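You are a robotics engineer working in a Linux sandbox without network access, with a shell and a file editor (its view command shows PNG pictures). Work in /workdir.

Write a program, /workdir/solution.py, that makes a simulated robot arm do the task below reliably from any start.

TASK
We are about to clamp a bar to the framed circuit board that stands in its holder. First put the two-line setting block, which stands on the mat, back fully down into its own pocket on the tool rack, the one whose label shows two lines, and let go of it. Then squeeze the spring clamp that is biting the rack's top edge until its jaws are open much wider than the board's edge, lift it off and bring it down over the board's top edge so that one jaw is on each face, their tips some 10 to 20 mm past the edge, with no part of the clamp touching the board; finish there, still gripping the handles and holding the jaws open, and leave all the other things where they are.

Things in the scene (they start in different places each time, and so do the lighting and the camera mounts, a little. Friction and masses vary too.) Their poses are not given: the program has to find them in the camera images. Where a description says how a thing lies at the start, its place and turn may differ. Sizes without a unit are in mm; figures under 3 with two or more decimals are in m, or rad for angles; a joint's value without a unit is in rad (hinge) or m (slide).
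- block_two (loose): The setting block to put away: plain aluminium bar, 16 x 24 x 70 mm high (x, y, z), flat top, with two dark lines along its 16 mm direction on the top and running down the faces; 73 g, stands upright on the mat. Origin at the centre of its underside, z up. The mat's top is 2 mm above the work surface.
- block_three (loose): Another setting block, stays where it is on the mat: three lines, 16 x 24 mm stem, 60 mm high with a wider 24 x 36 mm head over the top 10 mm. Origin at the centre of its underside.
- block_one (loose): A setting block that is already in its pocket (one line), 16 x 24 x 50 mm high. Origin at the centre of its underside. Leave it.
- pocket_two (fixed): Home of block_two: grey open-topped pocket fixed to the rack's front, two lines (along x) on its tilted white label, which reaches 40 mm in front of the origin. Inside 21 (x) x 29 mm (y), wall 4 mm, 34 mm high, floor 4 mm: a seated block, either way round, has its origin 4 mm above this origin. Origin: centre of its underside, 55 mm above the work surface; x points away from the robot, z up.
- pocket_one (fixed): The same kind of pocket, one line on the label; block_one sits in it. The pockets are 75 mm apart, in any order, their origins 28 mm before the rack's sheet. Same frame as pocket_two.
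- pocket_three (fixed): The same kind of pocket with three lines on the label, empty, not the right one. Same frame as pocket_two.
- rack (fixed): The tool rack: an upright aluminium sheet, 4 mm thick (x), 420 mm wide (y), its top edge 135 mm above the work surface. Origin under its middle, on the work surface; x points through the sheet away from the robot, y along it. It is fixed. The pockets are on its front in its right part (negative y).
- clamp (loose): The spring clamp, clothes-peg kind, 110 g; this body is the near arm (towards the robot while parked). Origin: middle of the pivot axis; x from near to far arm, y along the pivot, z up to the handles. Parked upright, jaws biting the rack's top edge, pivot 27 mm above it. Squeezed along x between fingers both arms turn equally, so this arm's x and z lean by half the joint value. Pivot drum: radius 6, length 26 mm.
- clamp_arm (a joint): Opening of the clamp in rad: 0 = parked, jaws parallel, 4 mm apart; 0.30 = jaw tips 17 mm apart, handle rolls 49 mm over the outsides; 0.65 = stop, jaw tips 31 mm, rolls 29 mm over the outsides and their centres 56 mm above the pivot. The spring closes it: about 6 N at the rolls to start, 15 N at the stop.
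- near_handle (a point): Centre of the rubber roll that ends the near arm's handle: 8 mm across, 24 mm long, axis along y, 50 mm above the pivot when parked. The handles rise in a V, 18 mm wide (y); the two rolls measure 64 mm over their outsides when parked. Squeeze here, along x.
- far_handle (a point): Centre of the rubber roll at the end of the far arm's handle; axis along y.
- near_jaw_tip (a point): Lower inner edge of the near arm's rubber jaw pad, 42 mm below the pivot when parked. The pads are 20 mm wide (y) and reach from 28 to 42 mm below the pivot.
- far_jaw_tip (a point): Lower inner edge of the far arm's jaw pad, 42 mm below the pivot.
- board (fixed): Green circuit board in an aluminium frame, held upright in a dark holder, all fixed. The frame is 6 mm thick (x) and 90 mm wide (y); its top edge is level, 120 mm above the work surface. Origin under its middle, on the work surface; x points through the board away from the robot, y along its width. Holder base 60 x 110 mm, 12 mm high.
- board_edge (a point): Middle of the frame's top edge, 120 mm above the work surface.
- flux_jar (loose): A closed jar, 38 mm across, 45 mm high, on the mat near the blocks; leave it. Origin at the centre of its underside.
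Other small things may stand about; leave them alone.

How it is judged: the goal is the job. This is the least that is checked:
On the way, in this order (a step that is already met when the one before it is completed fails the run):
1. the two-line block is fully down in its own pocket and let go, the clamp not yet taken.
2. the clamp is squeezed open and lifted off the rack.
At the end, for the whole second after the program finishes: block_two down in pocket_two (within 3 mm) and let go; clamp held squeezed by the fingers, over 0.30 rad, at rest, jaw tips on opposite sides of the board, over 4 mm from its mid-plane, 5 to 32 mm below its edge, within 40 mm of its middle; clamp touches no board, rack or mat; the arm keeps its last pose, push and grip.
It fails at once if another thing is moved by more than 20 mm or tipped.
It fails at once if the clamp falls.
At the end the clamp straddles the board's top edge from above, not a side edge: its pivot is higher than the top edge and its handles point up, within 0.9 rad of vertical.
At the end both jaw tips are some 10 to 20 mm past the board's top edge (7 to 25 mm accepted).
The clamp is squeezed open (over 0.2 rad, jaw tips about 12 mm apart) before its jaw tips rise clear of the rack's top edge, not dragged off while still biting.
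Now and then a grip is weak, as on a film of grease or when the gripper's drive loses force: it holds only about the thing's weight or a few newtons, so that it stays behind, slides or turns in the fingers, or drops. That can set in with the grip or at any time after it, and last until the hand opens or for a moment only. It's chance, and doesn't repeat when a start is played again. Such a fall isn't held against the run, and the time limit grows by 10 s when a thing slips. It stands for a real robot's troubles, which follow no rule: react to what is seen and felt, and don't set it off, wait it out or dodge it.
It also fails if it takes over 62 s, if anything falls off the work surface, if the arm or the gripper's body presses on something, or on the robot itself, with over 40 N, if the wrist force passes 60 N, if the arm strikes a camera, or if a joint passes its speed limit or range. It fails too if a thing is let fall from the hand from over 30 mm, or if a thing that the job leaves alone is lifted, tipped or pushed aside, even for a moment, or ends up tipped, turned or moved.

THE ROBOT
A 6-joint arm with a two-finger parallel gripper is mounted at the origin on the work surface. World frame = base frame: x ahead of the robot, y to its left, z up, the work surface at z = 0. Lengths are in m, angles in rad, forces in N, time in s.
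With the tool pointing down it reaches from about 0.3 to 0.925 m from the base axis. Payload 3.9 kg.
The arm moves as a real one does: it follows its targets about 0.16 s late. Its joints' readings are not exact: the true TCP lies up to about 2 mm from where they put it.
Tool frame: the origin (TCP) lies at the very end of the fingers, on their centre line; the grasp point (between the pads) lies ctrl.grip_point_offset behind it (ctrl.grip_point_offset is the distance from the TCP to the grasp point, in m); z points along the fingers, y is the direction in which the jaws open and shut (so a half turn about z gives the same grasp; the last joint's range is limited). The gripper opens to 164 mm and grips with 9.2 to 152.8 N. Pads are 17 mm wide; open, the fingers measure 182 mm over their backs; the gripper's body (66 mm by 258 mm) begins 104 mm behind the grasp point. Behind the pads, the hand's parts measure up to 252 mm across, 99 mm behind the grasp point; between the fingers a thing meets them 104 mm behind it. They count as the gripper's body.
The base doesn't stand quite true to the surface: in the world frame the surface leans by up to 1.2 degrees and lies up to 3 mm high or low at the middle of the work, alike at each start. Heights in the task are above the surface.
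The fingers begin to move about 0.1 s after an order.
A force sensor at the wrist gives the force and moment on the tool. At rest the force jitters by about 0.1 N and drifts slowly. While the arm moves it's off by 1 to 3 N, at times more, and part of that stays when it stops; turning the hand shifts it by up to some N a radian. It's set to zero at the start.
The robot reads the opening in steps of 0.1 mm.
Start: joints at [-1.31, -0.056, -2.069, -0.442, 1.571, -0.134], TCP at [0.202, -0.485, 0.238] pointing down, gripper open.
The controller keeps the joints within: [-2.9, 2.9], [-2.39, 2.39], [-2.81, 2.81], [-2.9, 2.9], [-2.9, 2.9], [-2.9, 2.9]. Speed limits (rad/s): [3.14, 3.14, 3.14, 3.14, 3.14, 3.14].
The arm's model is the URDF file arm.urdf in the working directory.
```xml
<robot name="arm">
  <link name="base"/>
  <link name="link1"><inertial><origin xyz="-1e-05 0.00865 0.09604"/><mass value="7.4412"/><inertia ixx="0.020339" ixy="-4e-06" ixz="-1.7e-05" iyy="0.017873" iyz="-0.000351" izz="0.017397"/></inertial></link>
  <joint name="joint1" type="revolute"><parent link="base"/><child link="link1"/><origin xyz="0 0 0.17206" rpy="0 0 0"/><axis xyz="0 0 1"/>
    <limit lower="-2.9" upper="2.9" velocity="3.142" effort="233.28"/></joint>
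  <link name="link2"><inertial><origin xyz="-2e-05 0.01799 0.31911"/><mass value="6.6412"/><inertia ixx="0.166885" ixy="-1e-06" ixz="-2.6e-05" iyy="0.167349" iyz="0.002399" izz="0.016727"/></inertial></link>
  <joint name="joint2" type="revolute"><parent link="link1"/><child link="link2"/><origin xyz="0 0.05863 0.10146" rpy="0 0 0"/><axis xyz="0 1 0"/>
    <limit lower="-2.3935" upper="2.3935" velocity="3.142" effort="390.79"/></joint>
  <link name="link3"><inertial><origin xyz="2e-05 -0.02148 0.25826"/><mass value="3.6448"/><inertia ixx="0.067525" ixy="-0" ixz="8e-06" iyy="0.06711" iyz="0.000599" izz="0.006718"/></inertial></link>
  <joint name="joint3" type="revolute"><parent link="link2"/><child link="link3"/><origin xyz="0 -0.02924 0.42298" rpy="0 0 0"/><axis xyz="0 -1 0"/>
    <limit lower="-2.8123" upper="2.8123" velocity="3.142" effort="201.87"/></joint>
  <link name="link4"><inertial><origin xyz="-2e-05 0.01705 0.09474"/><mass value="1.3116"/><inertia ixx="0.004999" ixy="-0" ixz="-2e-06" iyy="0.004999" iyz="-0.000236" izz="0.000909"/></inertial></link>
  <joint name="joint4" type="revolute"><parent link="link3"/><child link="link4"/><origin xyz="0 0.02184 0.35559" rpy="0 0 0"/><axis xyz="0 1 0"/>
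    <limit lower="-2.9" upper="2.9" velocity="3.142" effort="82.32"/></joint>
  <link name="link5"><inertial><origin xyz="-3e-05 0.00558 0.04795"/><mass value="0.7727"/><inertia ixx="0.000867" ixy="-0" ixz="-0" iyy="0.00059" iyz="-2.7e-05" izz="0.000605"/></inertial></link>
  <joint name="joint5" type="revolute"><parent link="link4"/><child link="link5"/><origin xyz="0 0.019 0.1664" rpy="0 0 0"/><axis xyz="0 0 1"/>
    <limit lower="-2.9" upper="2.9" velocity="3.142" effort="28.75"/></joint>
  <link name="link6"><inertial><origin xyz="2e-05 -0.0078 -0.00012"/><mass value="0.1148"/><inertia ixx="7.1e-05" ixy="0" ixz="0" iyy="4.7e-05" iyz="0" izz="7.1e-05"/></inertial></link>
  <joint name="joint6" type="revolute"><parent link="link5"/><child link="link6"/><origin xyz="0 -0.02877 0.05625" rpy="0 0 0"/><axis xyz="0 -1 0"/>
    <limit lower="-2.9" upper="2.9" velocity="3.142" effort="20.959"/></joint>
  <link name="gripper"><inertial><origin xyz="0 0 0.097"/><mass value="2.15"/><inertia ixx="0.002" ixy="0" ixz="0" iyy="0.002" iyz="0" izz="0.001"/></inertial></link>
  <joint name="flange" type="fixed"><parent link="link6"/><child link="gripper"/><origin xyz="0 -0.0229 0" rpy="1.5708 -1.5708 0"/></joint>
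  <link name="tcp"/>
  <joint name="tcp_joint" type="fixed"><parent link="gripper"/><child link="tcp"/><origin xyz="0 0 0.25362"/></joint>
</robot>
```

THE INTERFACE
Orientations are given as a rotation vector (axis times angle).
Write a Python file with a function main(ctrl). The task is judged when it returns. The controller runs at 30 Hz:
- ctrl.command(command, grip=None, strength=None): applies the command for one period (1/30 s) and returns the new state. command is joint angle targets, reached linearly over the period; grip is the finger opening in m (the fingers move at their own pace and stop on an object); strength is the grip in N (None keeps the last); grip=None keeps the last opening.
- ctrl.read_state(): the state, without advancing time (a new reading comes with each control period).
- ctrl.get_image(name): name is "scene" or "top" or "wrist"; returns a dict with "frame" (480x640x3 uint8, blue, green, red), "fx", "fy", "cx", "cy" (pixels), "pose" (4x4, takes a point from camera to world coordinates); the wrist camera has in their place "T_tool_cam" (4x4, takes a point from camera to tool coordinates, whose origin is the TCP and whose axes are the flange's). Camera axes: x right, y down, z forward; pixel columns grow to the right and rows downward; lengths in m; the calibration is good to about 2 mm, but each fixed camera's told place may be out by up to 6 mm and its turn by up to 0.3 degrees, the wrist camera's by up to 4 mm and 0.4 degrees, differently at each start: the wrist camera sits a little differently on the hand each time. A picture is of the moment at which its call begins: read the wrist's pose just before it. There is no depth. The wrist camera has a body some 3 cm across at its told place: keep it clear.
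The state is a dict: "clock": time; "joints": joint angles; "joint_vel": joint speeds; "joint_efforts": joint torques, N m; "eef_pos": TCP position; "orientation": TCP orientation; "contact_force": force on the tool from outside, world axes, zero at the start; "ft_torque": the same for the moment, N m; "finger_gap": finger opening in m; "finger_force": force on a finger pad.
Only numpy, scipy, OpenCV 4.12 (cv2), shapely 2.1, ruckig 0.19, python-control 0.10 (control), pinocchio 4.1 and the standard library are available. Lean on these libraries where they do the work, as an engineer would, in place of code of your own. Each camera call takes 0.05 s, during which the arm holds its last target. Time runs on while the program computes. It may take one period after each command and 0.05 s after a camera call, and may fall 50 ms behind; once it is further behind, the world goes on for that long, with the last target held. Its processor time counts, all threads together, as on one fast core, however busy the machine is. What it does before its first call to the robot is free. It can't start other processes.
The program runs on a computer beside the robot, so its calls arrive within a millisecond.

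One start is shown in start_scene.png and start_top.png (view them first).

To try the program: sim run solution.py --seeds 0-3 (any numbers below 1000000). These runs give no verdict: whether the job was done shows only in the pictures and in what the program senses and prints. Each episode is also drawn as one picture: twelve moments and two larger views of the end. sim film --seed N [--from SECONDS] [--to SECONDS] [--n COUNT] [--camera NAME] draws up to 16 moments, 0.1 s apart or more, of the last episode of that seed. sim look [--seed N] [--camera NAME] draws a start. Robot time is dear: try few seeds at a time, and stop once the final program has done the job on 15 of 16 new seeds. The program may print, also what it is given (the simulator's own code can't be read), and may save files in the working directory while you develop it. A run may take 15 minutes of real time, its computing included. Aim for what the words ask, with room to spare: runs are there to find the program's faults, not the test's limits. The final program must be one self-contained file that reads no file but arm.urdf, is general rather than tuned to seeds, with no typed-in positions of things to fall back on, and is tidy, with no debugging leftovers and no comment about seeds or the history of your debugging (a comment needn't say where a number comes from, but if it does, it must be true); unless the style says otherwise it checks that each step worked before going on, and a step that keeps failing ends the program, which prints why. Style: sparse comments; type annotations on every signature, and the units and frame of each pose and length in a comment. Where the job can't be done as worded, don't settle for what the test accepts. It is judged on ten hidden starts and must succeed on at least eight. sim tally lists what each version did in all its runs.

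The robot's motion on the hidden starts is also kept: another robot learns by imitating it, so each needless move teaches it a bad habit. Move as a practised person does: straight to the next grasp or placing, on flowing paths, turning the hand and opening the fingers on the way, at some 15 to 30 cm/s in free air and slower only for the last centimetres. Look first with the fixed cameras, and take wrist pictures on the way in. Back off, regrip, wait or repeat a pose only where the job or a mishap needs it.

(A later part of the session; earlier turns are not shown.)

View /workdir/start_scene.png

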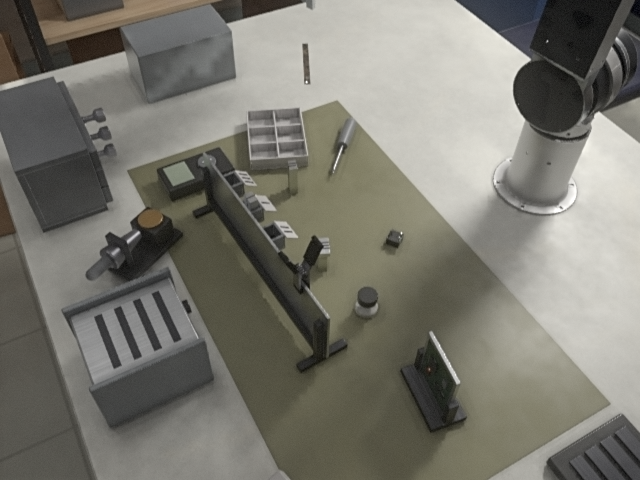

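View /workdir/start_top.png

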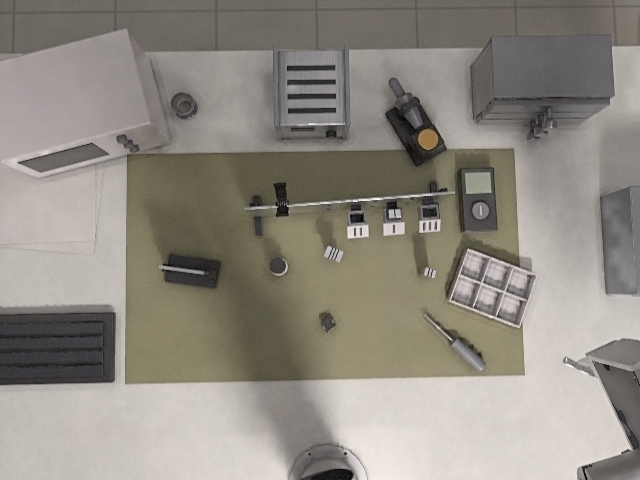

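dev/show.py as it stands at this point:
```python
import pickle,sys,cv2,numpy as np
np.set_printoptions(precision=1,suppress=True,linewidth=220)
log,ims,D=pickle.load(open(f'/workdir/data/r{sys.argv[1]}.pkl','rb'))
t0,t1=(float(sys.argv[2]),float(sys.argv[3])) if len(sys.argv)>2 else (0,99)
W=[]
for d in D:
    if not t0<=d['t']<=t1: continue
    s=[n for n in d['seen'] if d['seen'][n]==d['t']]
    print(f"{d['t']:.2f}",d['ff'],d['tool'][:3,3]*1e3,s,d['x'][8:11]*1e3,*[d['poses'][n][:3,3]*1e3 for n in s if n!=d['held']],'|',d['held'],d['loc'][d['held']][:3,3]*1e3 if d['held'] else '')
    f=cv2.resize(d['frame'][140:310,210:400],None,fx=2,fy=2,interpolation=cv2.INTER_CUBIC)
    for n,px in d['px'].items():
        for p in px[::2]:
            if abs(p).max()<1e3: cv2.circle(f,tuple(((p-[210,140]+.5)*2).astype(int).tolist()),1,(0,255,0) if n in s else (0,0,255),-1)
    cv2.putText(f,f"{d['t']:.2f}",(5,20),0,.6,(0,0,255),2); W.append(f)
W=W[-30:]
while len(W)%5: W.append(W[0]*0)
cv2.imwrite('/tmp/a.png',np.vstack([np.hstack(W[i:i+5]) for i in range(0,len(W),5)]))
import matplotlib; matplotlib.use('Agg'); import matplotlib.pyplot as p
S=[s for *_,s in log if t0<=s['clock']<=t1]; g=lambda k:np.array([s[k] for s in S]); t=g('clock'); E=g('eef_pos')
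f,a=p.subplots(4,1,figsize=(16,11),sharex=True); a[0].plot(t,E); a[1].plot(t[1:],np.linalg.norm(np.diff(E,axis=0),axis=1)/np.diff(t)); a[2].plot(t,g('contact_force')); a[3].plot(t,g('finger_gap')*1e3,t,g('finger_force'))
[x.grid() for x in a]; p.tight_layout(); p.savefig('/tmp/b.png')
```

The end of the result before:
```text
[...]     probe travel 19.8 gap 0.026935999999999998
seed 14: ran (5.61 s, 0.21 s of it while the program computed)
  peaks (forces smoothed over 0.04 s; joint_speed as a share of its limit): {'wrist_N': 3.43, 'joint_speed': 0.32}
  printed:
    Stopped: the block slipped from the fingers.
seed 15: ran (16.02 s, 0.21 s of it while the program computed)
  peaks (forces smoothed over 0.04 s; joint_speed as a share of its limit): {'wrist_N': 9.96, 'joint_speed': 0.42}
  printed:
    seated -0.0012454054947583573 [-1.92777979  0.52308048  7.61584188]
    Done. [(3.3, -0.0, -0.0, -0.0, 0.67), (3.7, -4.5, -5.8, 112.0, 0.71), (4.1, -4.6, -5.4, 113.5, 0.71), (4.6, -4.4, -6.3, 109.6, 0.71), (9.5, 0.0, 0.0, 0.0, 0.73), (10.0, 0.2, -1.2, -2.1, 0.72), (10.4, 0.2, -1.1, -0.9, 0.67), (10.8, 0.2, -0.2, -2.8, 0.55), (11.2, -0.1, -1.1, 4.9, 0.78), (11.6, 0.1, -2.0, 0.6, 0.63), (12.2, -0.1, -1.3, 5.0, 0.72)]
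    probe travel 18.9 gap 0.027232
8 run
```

```bash
cd /workdir; python3 dev/show.py 14 2.5 9; cp /tmp/a.png /tmp/a14.png; cp /tmp/b.png /tmp/b14.png; python3 dev/show.py 11 2.5 9; sim film --seed 14 --from 3.2 --to 5.6 --n 12 --camera wrist;  sim film --seed 11 --from 4.5 --to 7 --n 12 --camera wrist; sim tally | tail -4
```

View /tmp/b14.png

View /tmp/a.png

```text
2.81 4 [ 463.2 -111.9   97.2] ['block'] [-1.2  3.7 14.6] [ 461.7 -111.9    1.8] | None 
3.23 4 [ 462.9 -111.7   53.1] ['block'] [-1.4  3.9 13.9] [ 461.7 -111.9    1.5] | None 
3.67 4 [ 462.7 -111.7   43.9] ['block'] [-1.4  3.9 13.9] | block [ 0.   0.  42.6]
4.06 4 [ 460.7 -111.3   51. ] ['pocket', 'block'] [-1.3  4.4 14.6] [551.5 -18.   53.8] | block [ 0.   0.  42.6]
2.73 4 [433.7   0.4 157.8] ['block'] [-3.3 18.6 12.8] [447.7  30.9   4.8] | None 
3.14 4 [448.9  30.6 104.4] ['block'] [-3.1 19.6 13.2] [447.8  29.8   5.3] | None 
4.03 4 [448.7  29.1  47.8] [] [-3.1 19.6 13.2] | block [-0.3 -0.  42.5]
4.44 4 [446.6  29.1  58.7] [] [-3.1 19.6 13.2] | block [-0.3 -0.  42.5]
4.86 4 [450.3  20.4 144.4] ['block'] [-3.1 19.6 13.2] | block [-1.1 -0.  42.2]
5.28 4 [472.7 -71.5 161.4] ['block'] [-3.1 19.6 13.2] | block [-1.1 -0.  42.2]
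5.69 4 [ 499.3 -184.7  161.5] ['block'] [-3.1 19.6 13.2] | block [-1.1 -0.  42.2]
picture: /workdir/pics/part_0_14.png
picture: /workdir/pics/part_1_11.png
version 5, dev/traced.py: 1 runs, on seeds 1; peak wrist force 4 N, highest fall 0 mm, largest shift of a thing to be left alone 0 mm
version 6, dev/traced.py: 6 runs, on seeds 2-7; peak wrist force 10 N, highest fall 0 mm, largest shift of a thing to be left alone 0 mm
version 7, dev/traced.py: 8 runs, on seeds 8-15; peak wrist force 27 N, highest fall 0 mm, largest shift of a thing to be left alone 0 mm
The program as it stands hasn't run.
```

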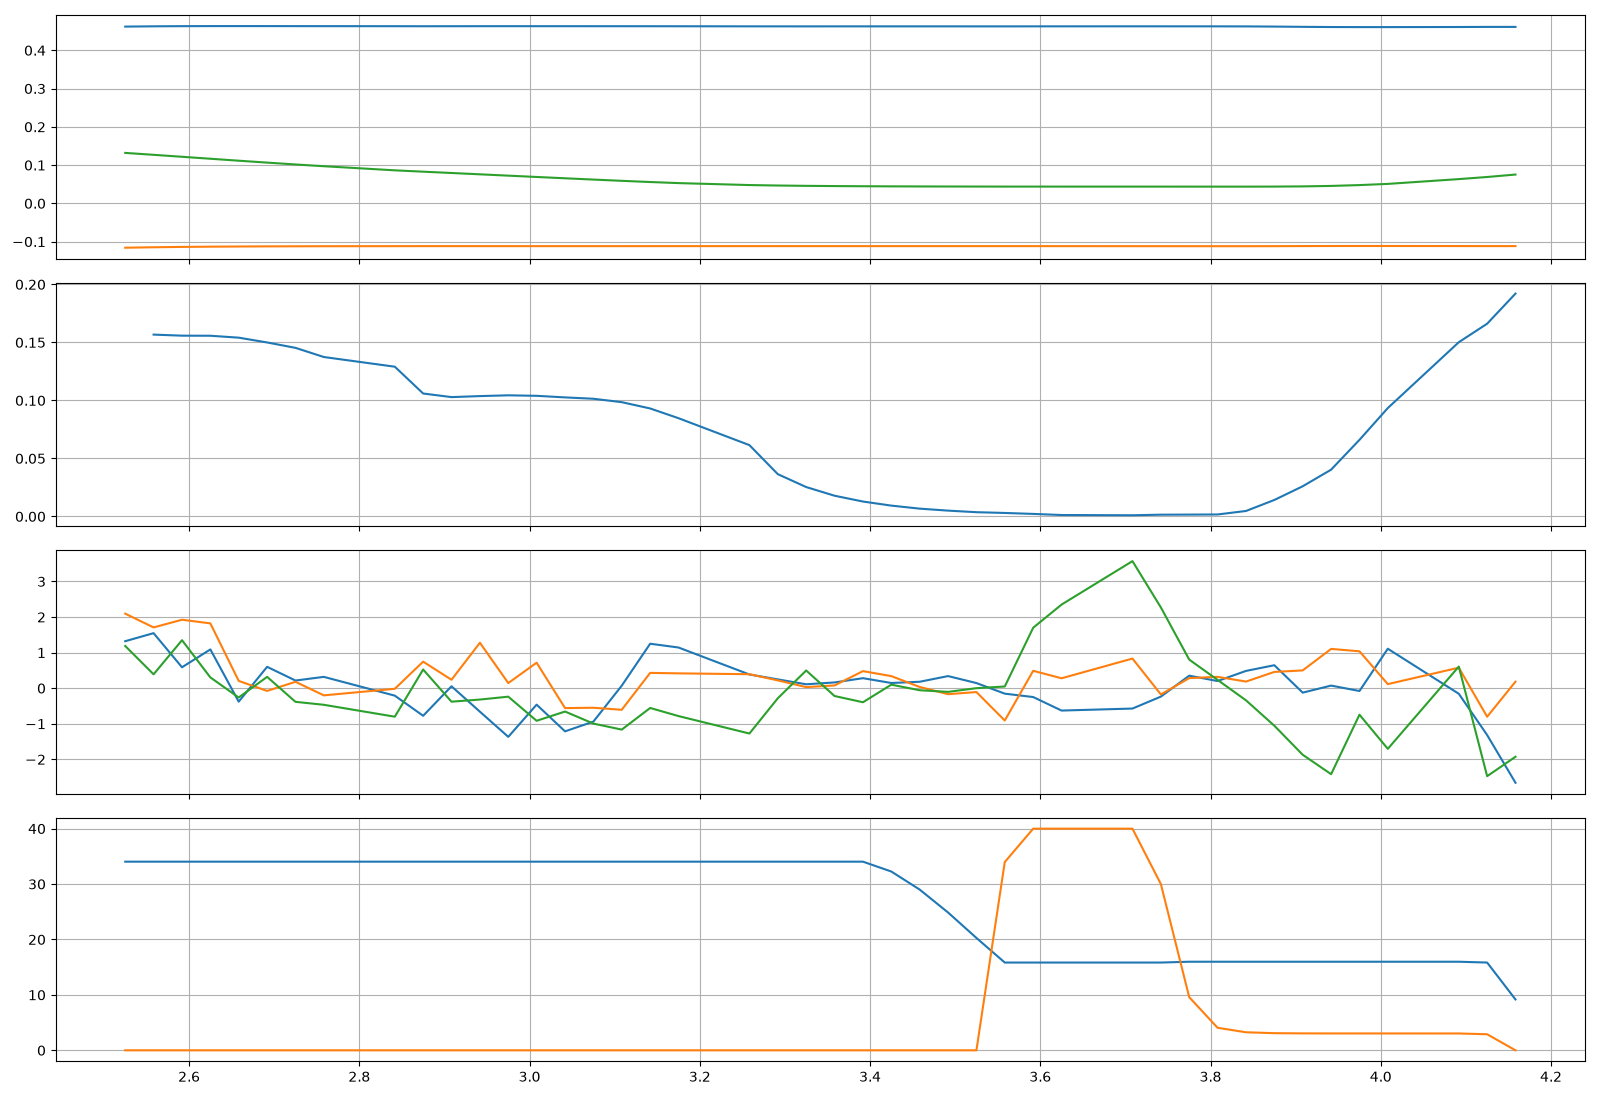

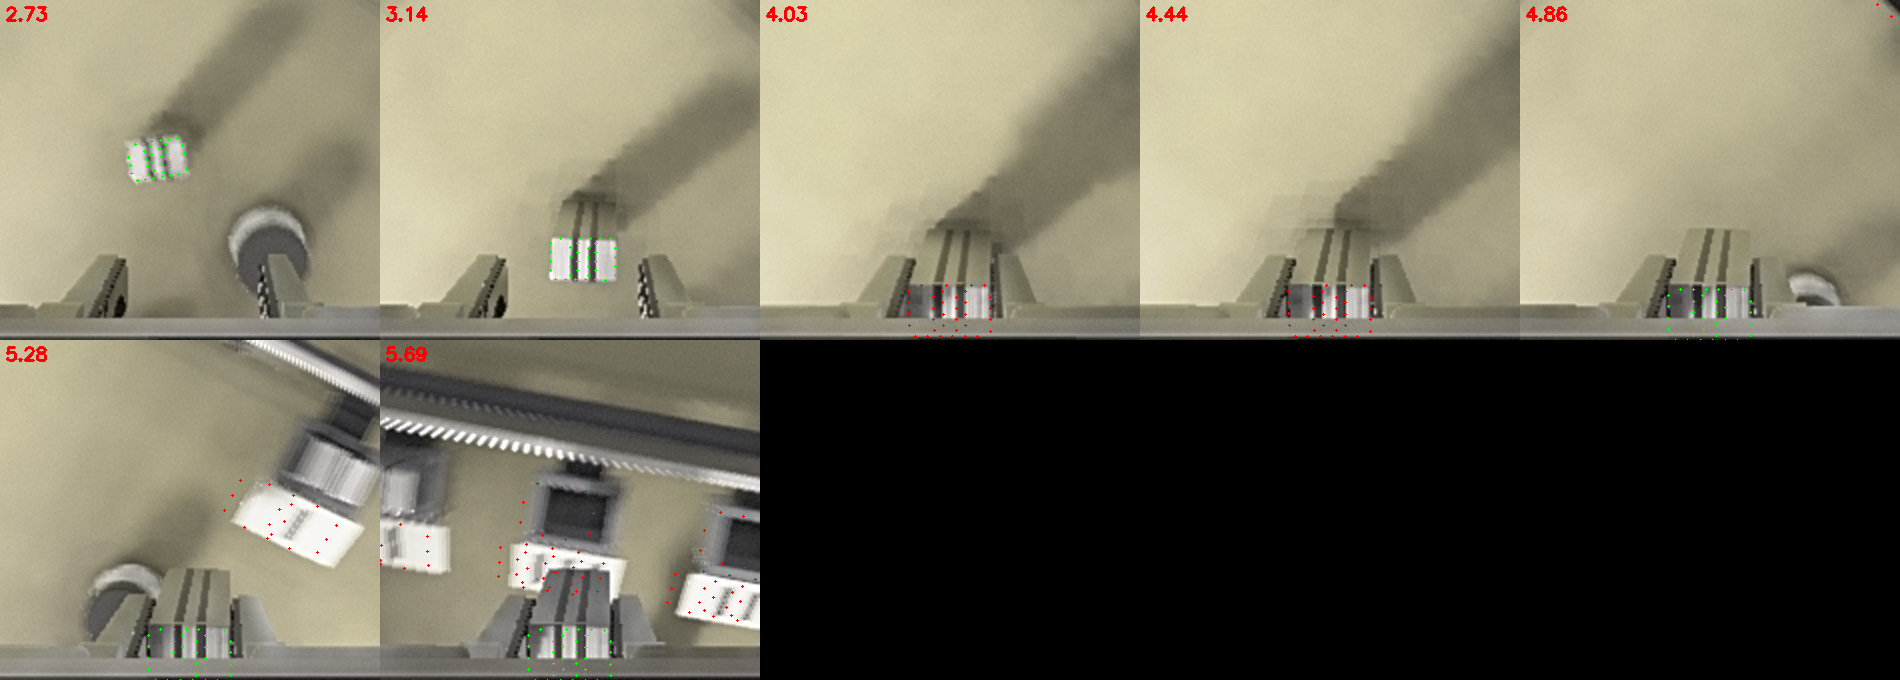

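```bash
cd /workdir; python3 dev/show.py 11 0 3.2; python3 - <<'E'
import pickle,cv2,numpy as np
log,ims,D=pickle.load(open('/workdir/data/r11.pkl','rb'))
W=[]
for d in D[1:5]+D[-3:-1]:
    f=cv2.resize(d['frame'][:310],None,fx=1.5,fy=1.5,interpolation=cv2.INTER_CUBIC)
    for n,px in d['px'].items():
        for p in px:
            if abs(p).max()<1e3: cv2.circle(f,tuple(((p+.5)*1.5).astype(int).tolist()),1,(0,255,0) if d['seen'][n]==d['t'] else (0,0,255),-1)
    W.append(f)
cv2.imwrite('/tmp/a.png',np.vstack([np.hstack(W[i:i+2]) for i in (0,2,4)]))
E
```

View /tmp/a.png

```text
0.38 1 [ 201.9 -484.5  238.4] [] [0. 0. 0.] | None 
1.12 1 [ 240.6 -403.8  225.2] ['pocket'] [ 0.4 -3.7  0.5] [ 509.6 -251.5   55.4] | None 
1.54 2 [ 294.2 -298.   207. ] ['pocket'] [-3.2 16.5  6.6] [ 511.2 -246.1   51.7] | None 
1.96 3 [ 345.4 -190.   191.3] ['pocket'] [-3.5 17.1 11.9] [ 511.4 -245.9   51.4] | None 
2.34 4 [390.6 -92.8 175.9] [] [-3.4 17.4 11.6] | None 
2.73 4 [433.7   0.4 157.8] ['block'] [-3.3 18.6 12.8] [447.7  30.9   4.8] | None 
3.14 4 [448.9  30.6 104.4] ['block'] [-3.1 19.6 13.2] [447.8  29.8   5.3] | None
```

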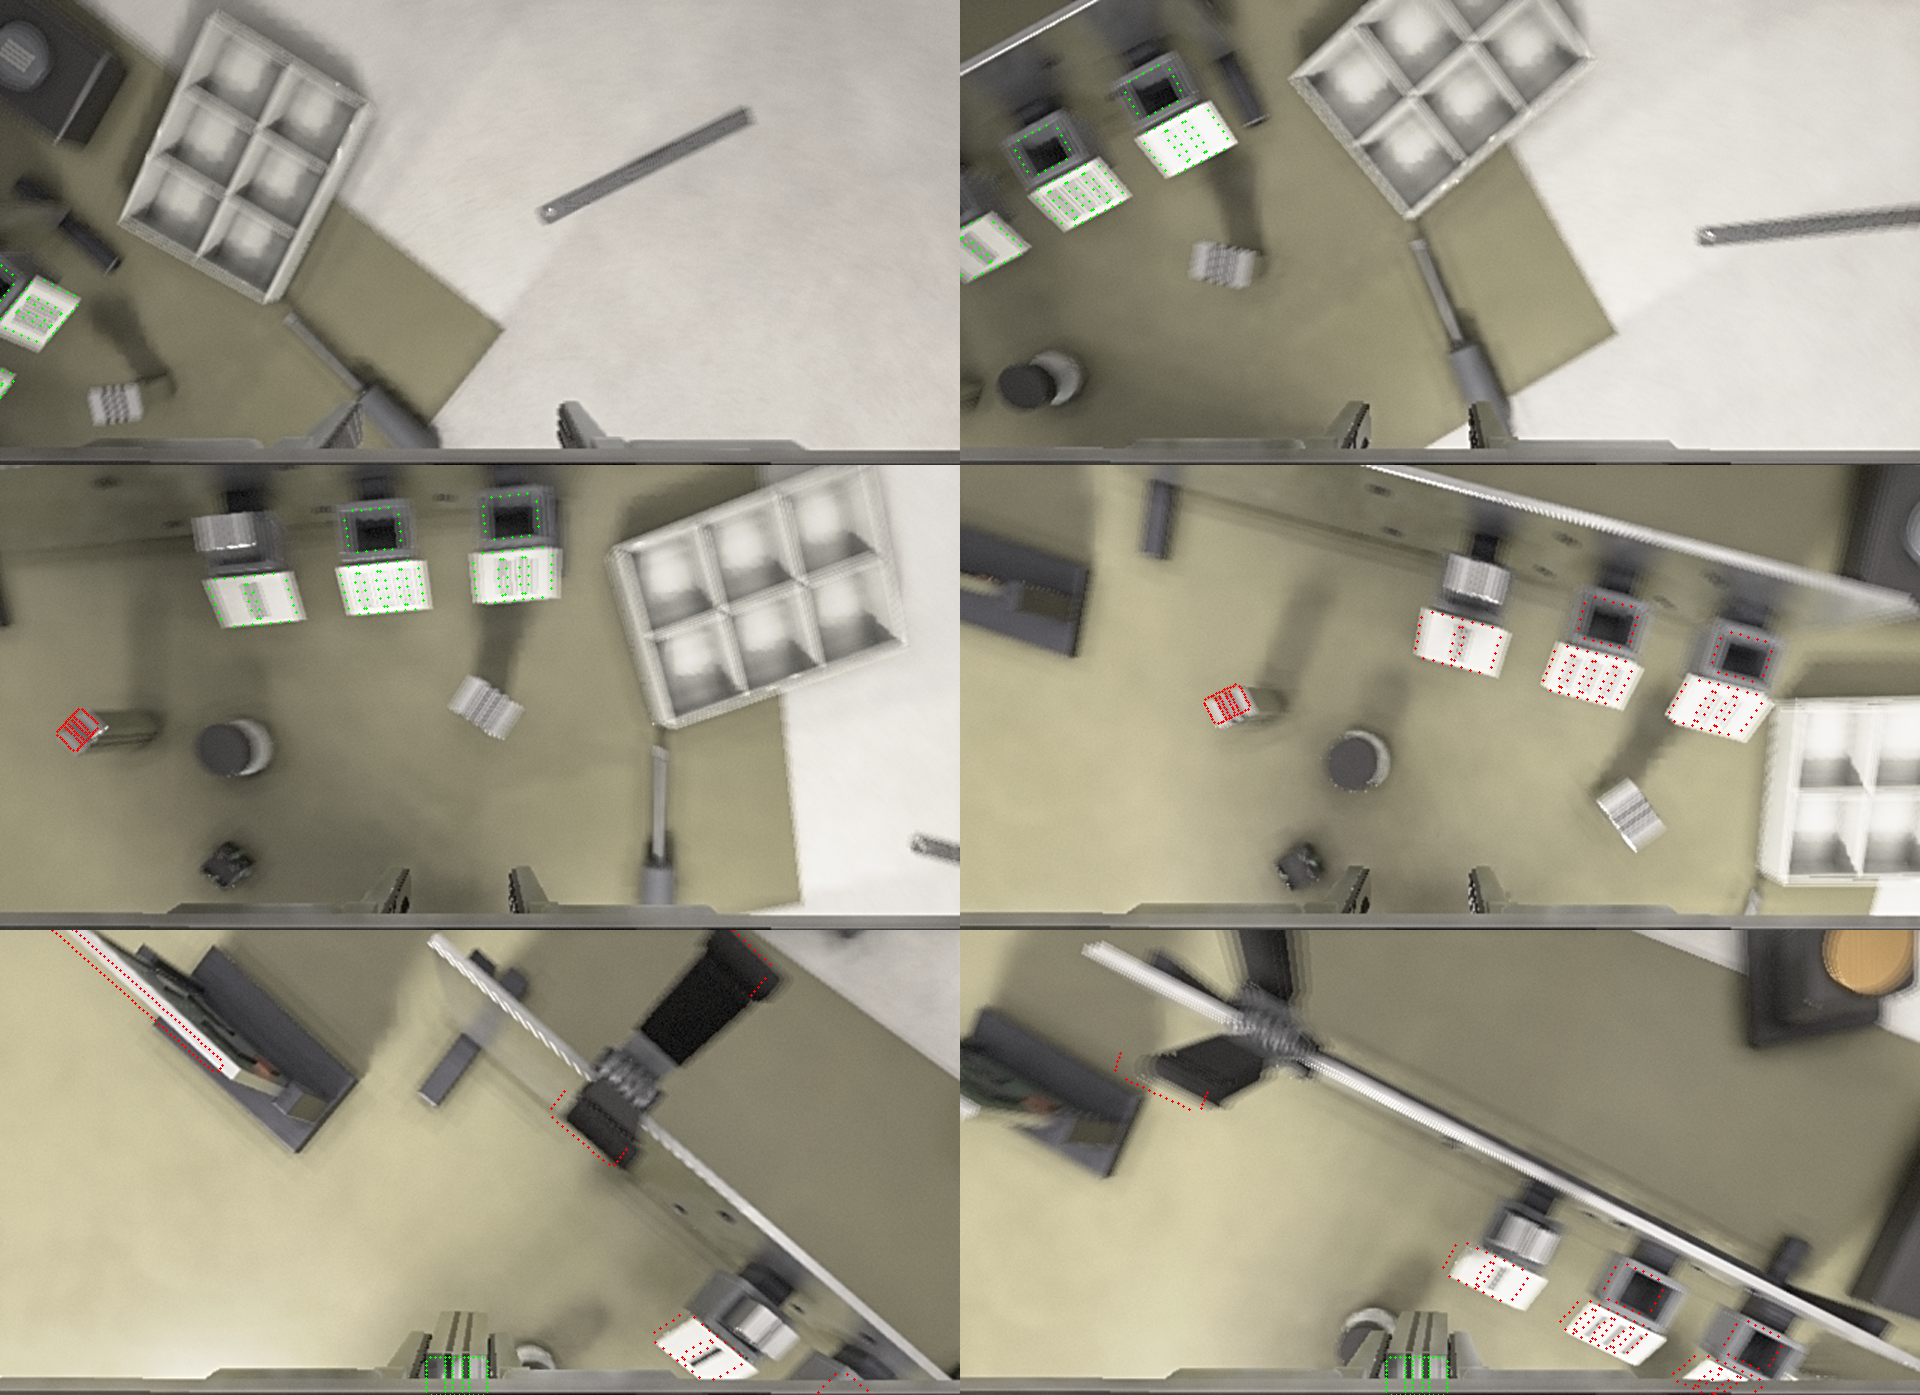

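```bash
cd /workdir; python3 - <<'E'
import pickle,numpy as np
for r in (8,12,13):
    log,ims,D=pickle.load(open(f'/workdir/data/r{r}.pkl','rb'))
    t=np.array([s['clock'] for *_,s in log]);Q=np.array([q for q,*_ in log]);A=np.array([s['joints'] for *_,s in log]);V=np.array([s['joint_vel'] for *_,s in log])
    tt=np.ravel(np.c_[t[1:]-1/30,t[1:]]);QQ=np.stack([Q[:-1],Q[1:]],1).reshape(-1,6)
    o=[]
    for j in range(6):
        ds=np.arange(.08,.25,.002);e=[np.std(np.interp(t-d,tt,QQ[:,j])-A[:,j]) for d in ds];o.append((round(ds[np.argmin(e)],3),round(min(e)*1e3,2)))
    print(r,[tuple(map(float,x)) for x in o], np.round(np.sum(V[1:-1]*((A[2:]-A[:-2])/(t[2:]-t[:-2])[:,None]),0)/np.sum(V[1:-1]**2,0),2))
E
```

```text
8 [(0.146, 2.21), (0.148, 3.13), (0.152, 2.52), (0.146, 4.26), (0.208, 0.4), (0.146, 2.8)] [1.   1.   1.   1.01 0.83 1.  ]
12 [(0.146, 2.05), (0.148, 3.21), (0.148, 2.58), (0.146, 4.26), (0.248, 0.37), (0.146, 3.95)] [1.   1.   1.   1.   0.69 1.  ]
13 [(0.146, 2.52), (0.148, 3.35), (0.152, 2.65), (0.146, 4.52), (0.248, 0.36), (0.146, 3.02)] [1.01 1.   1.   1.   0.65 1.01]
```

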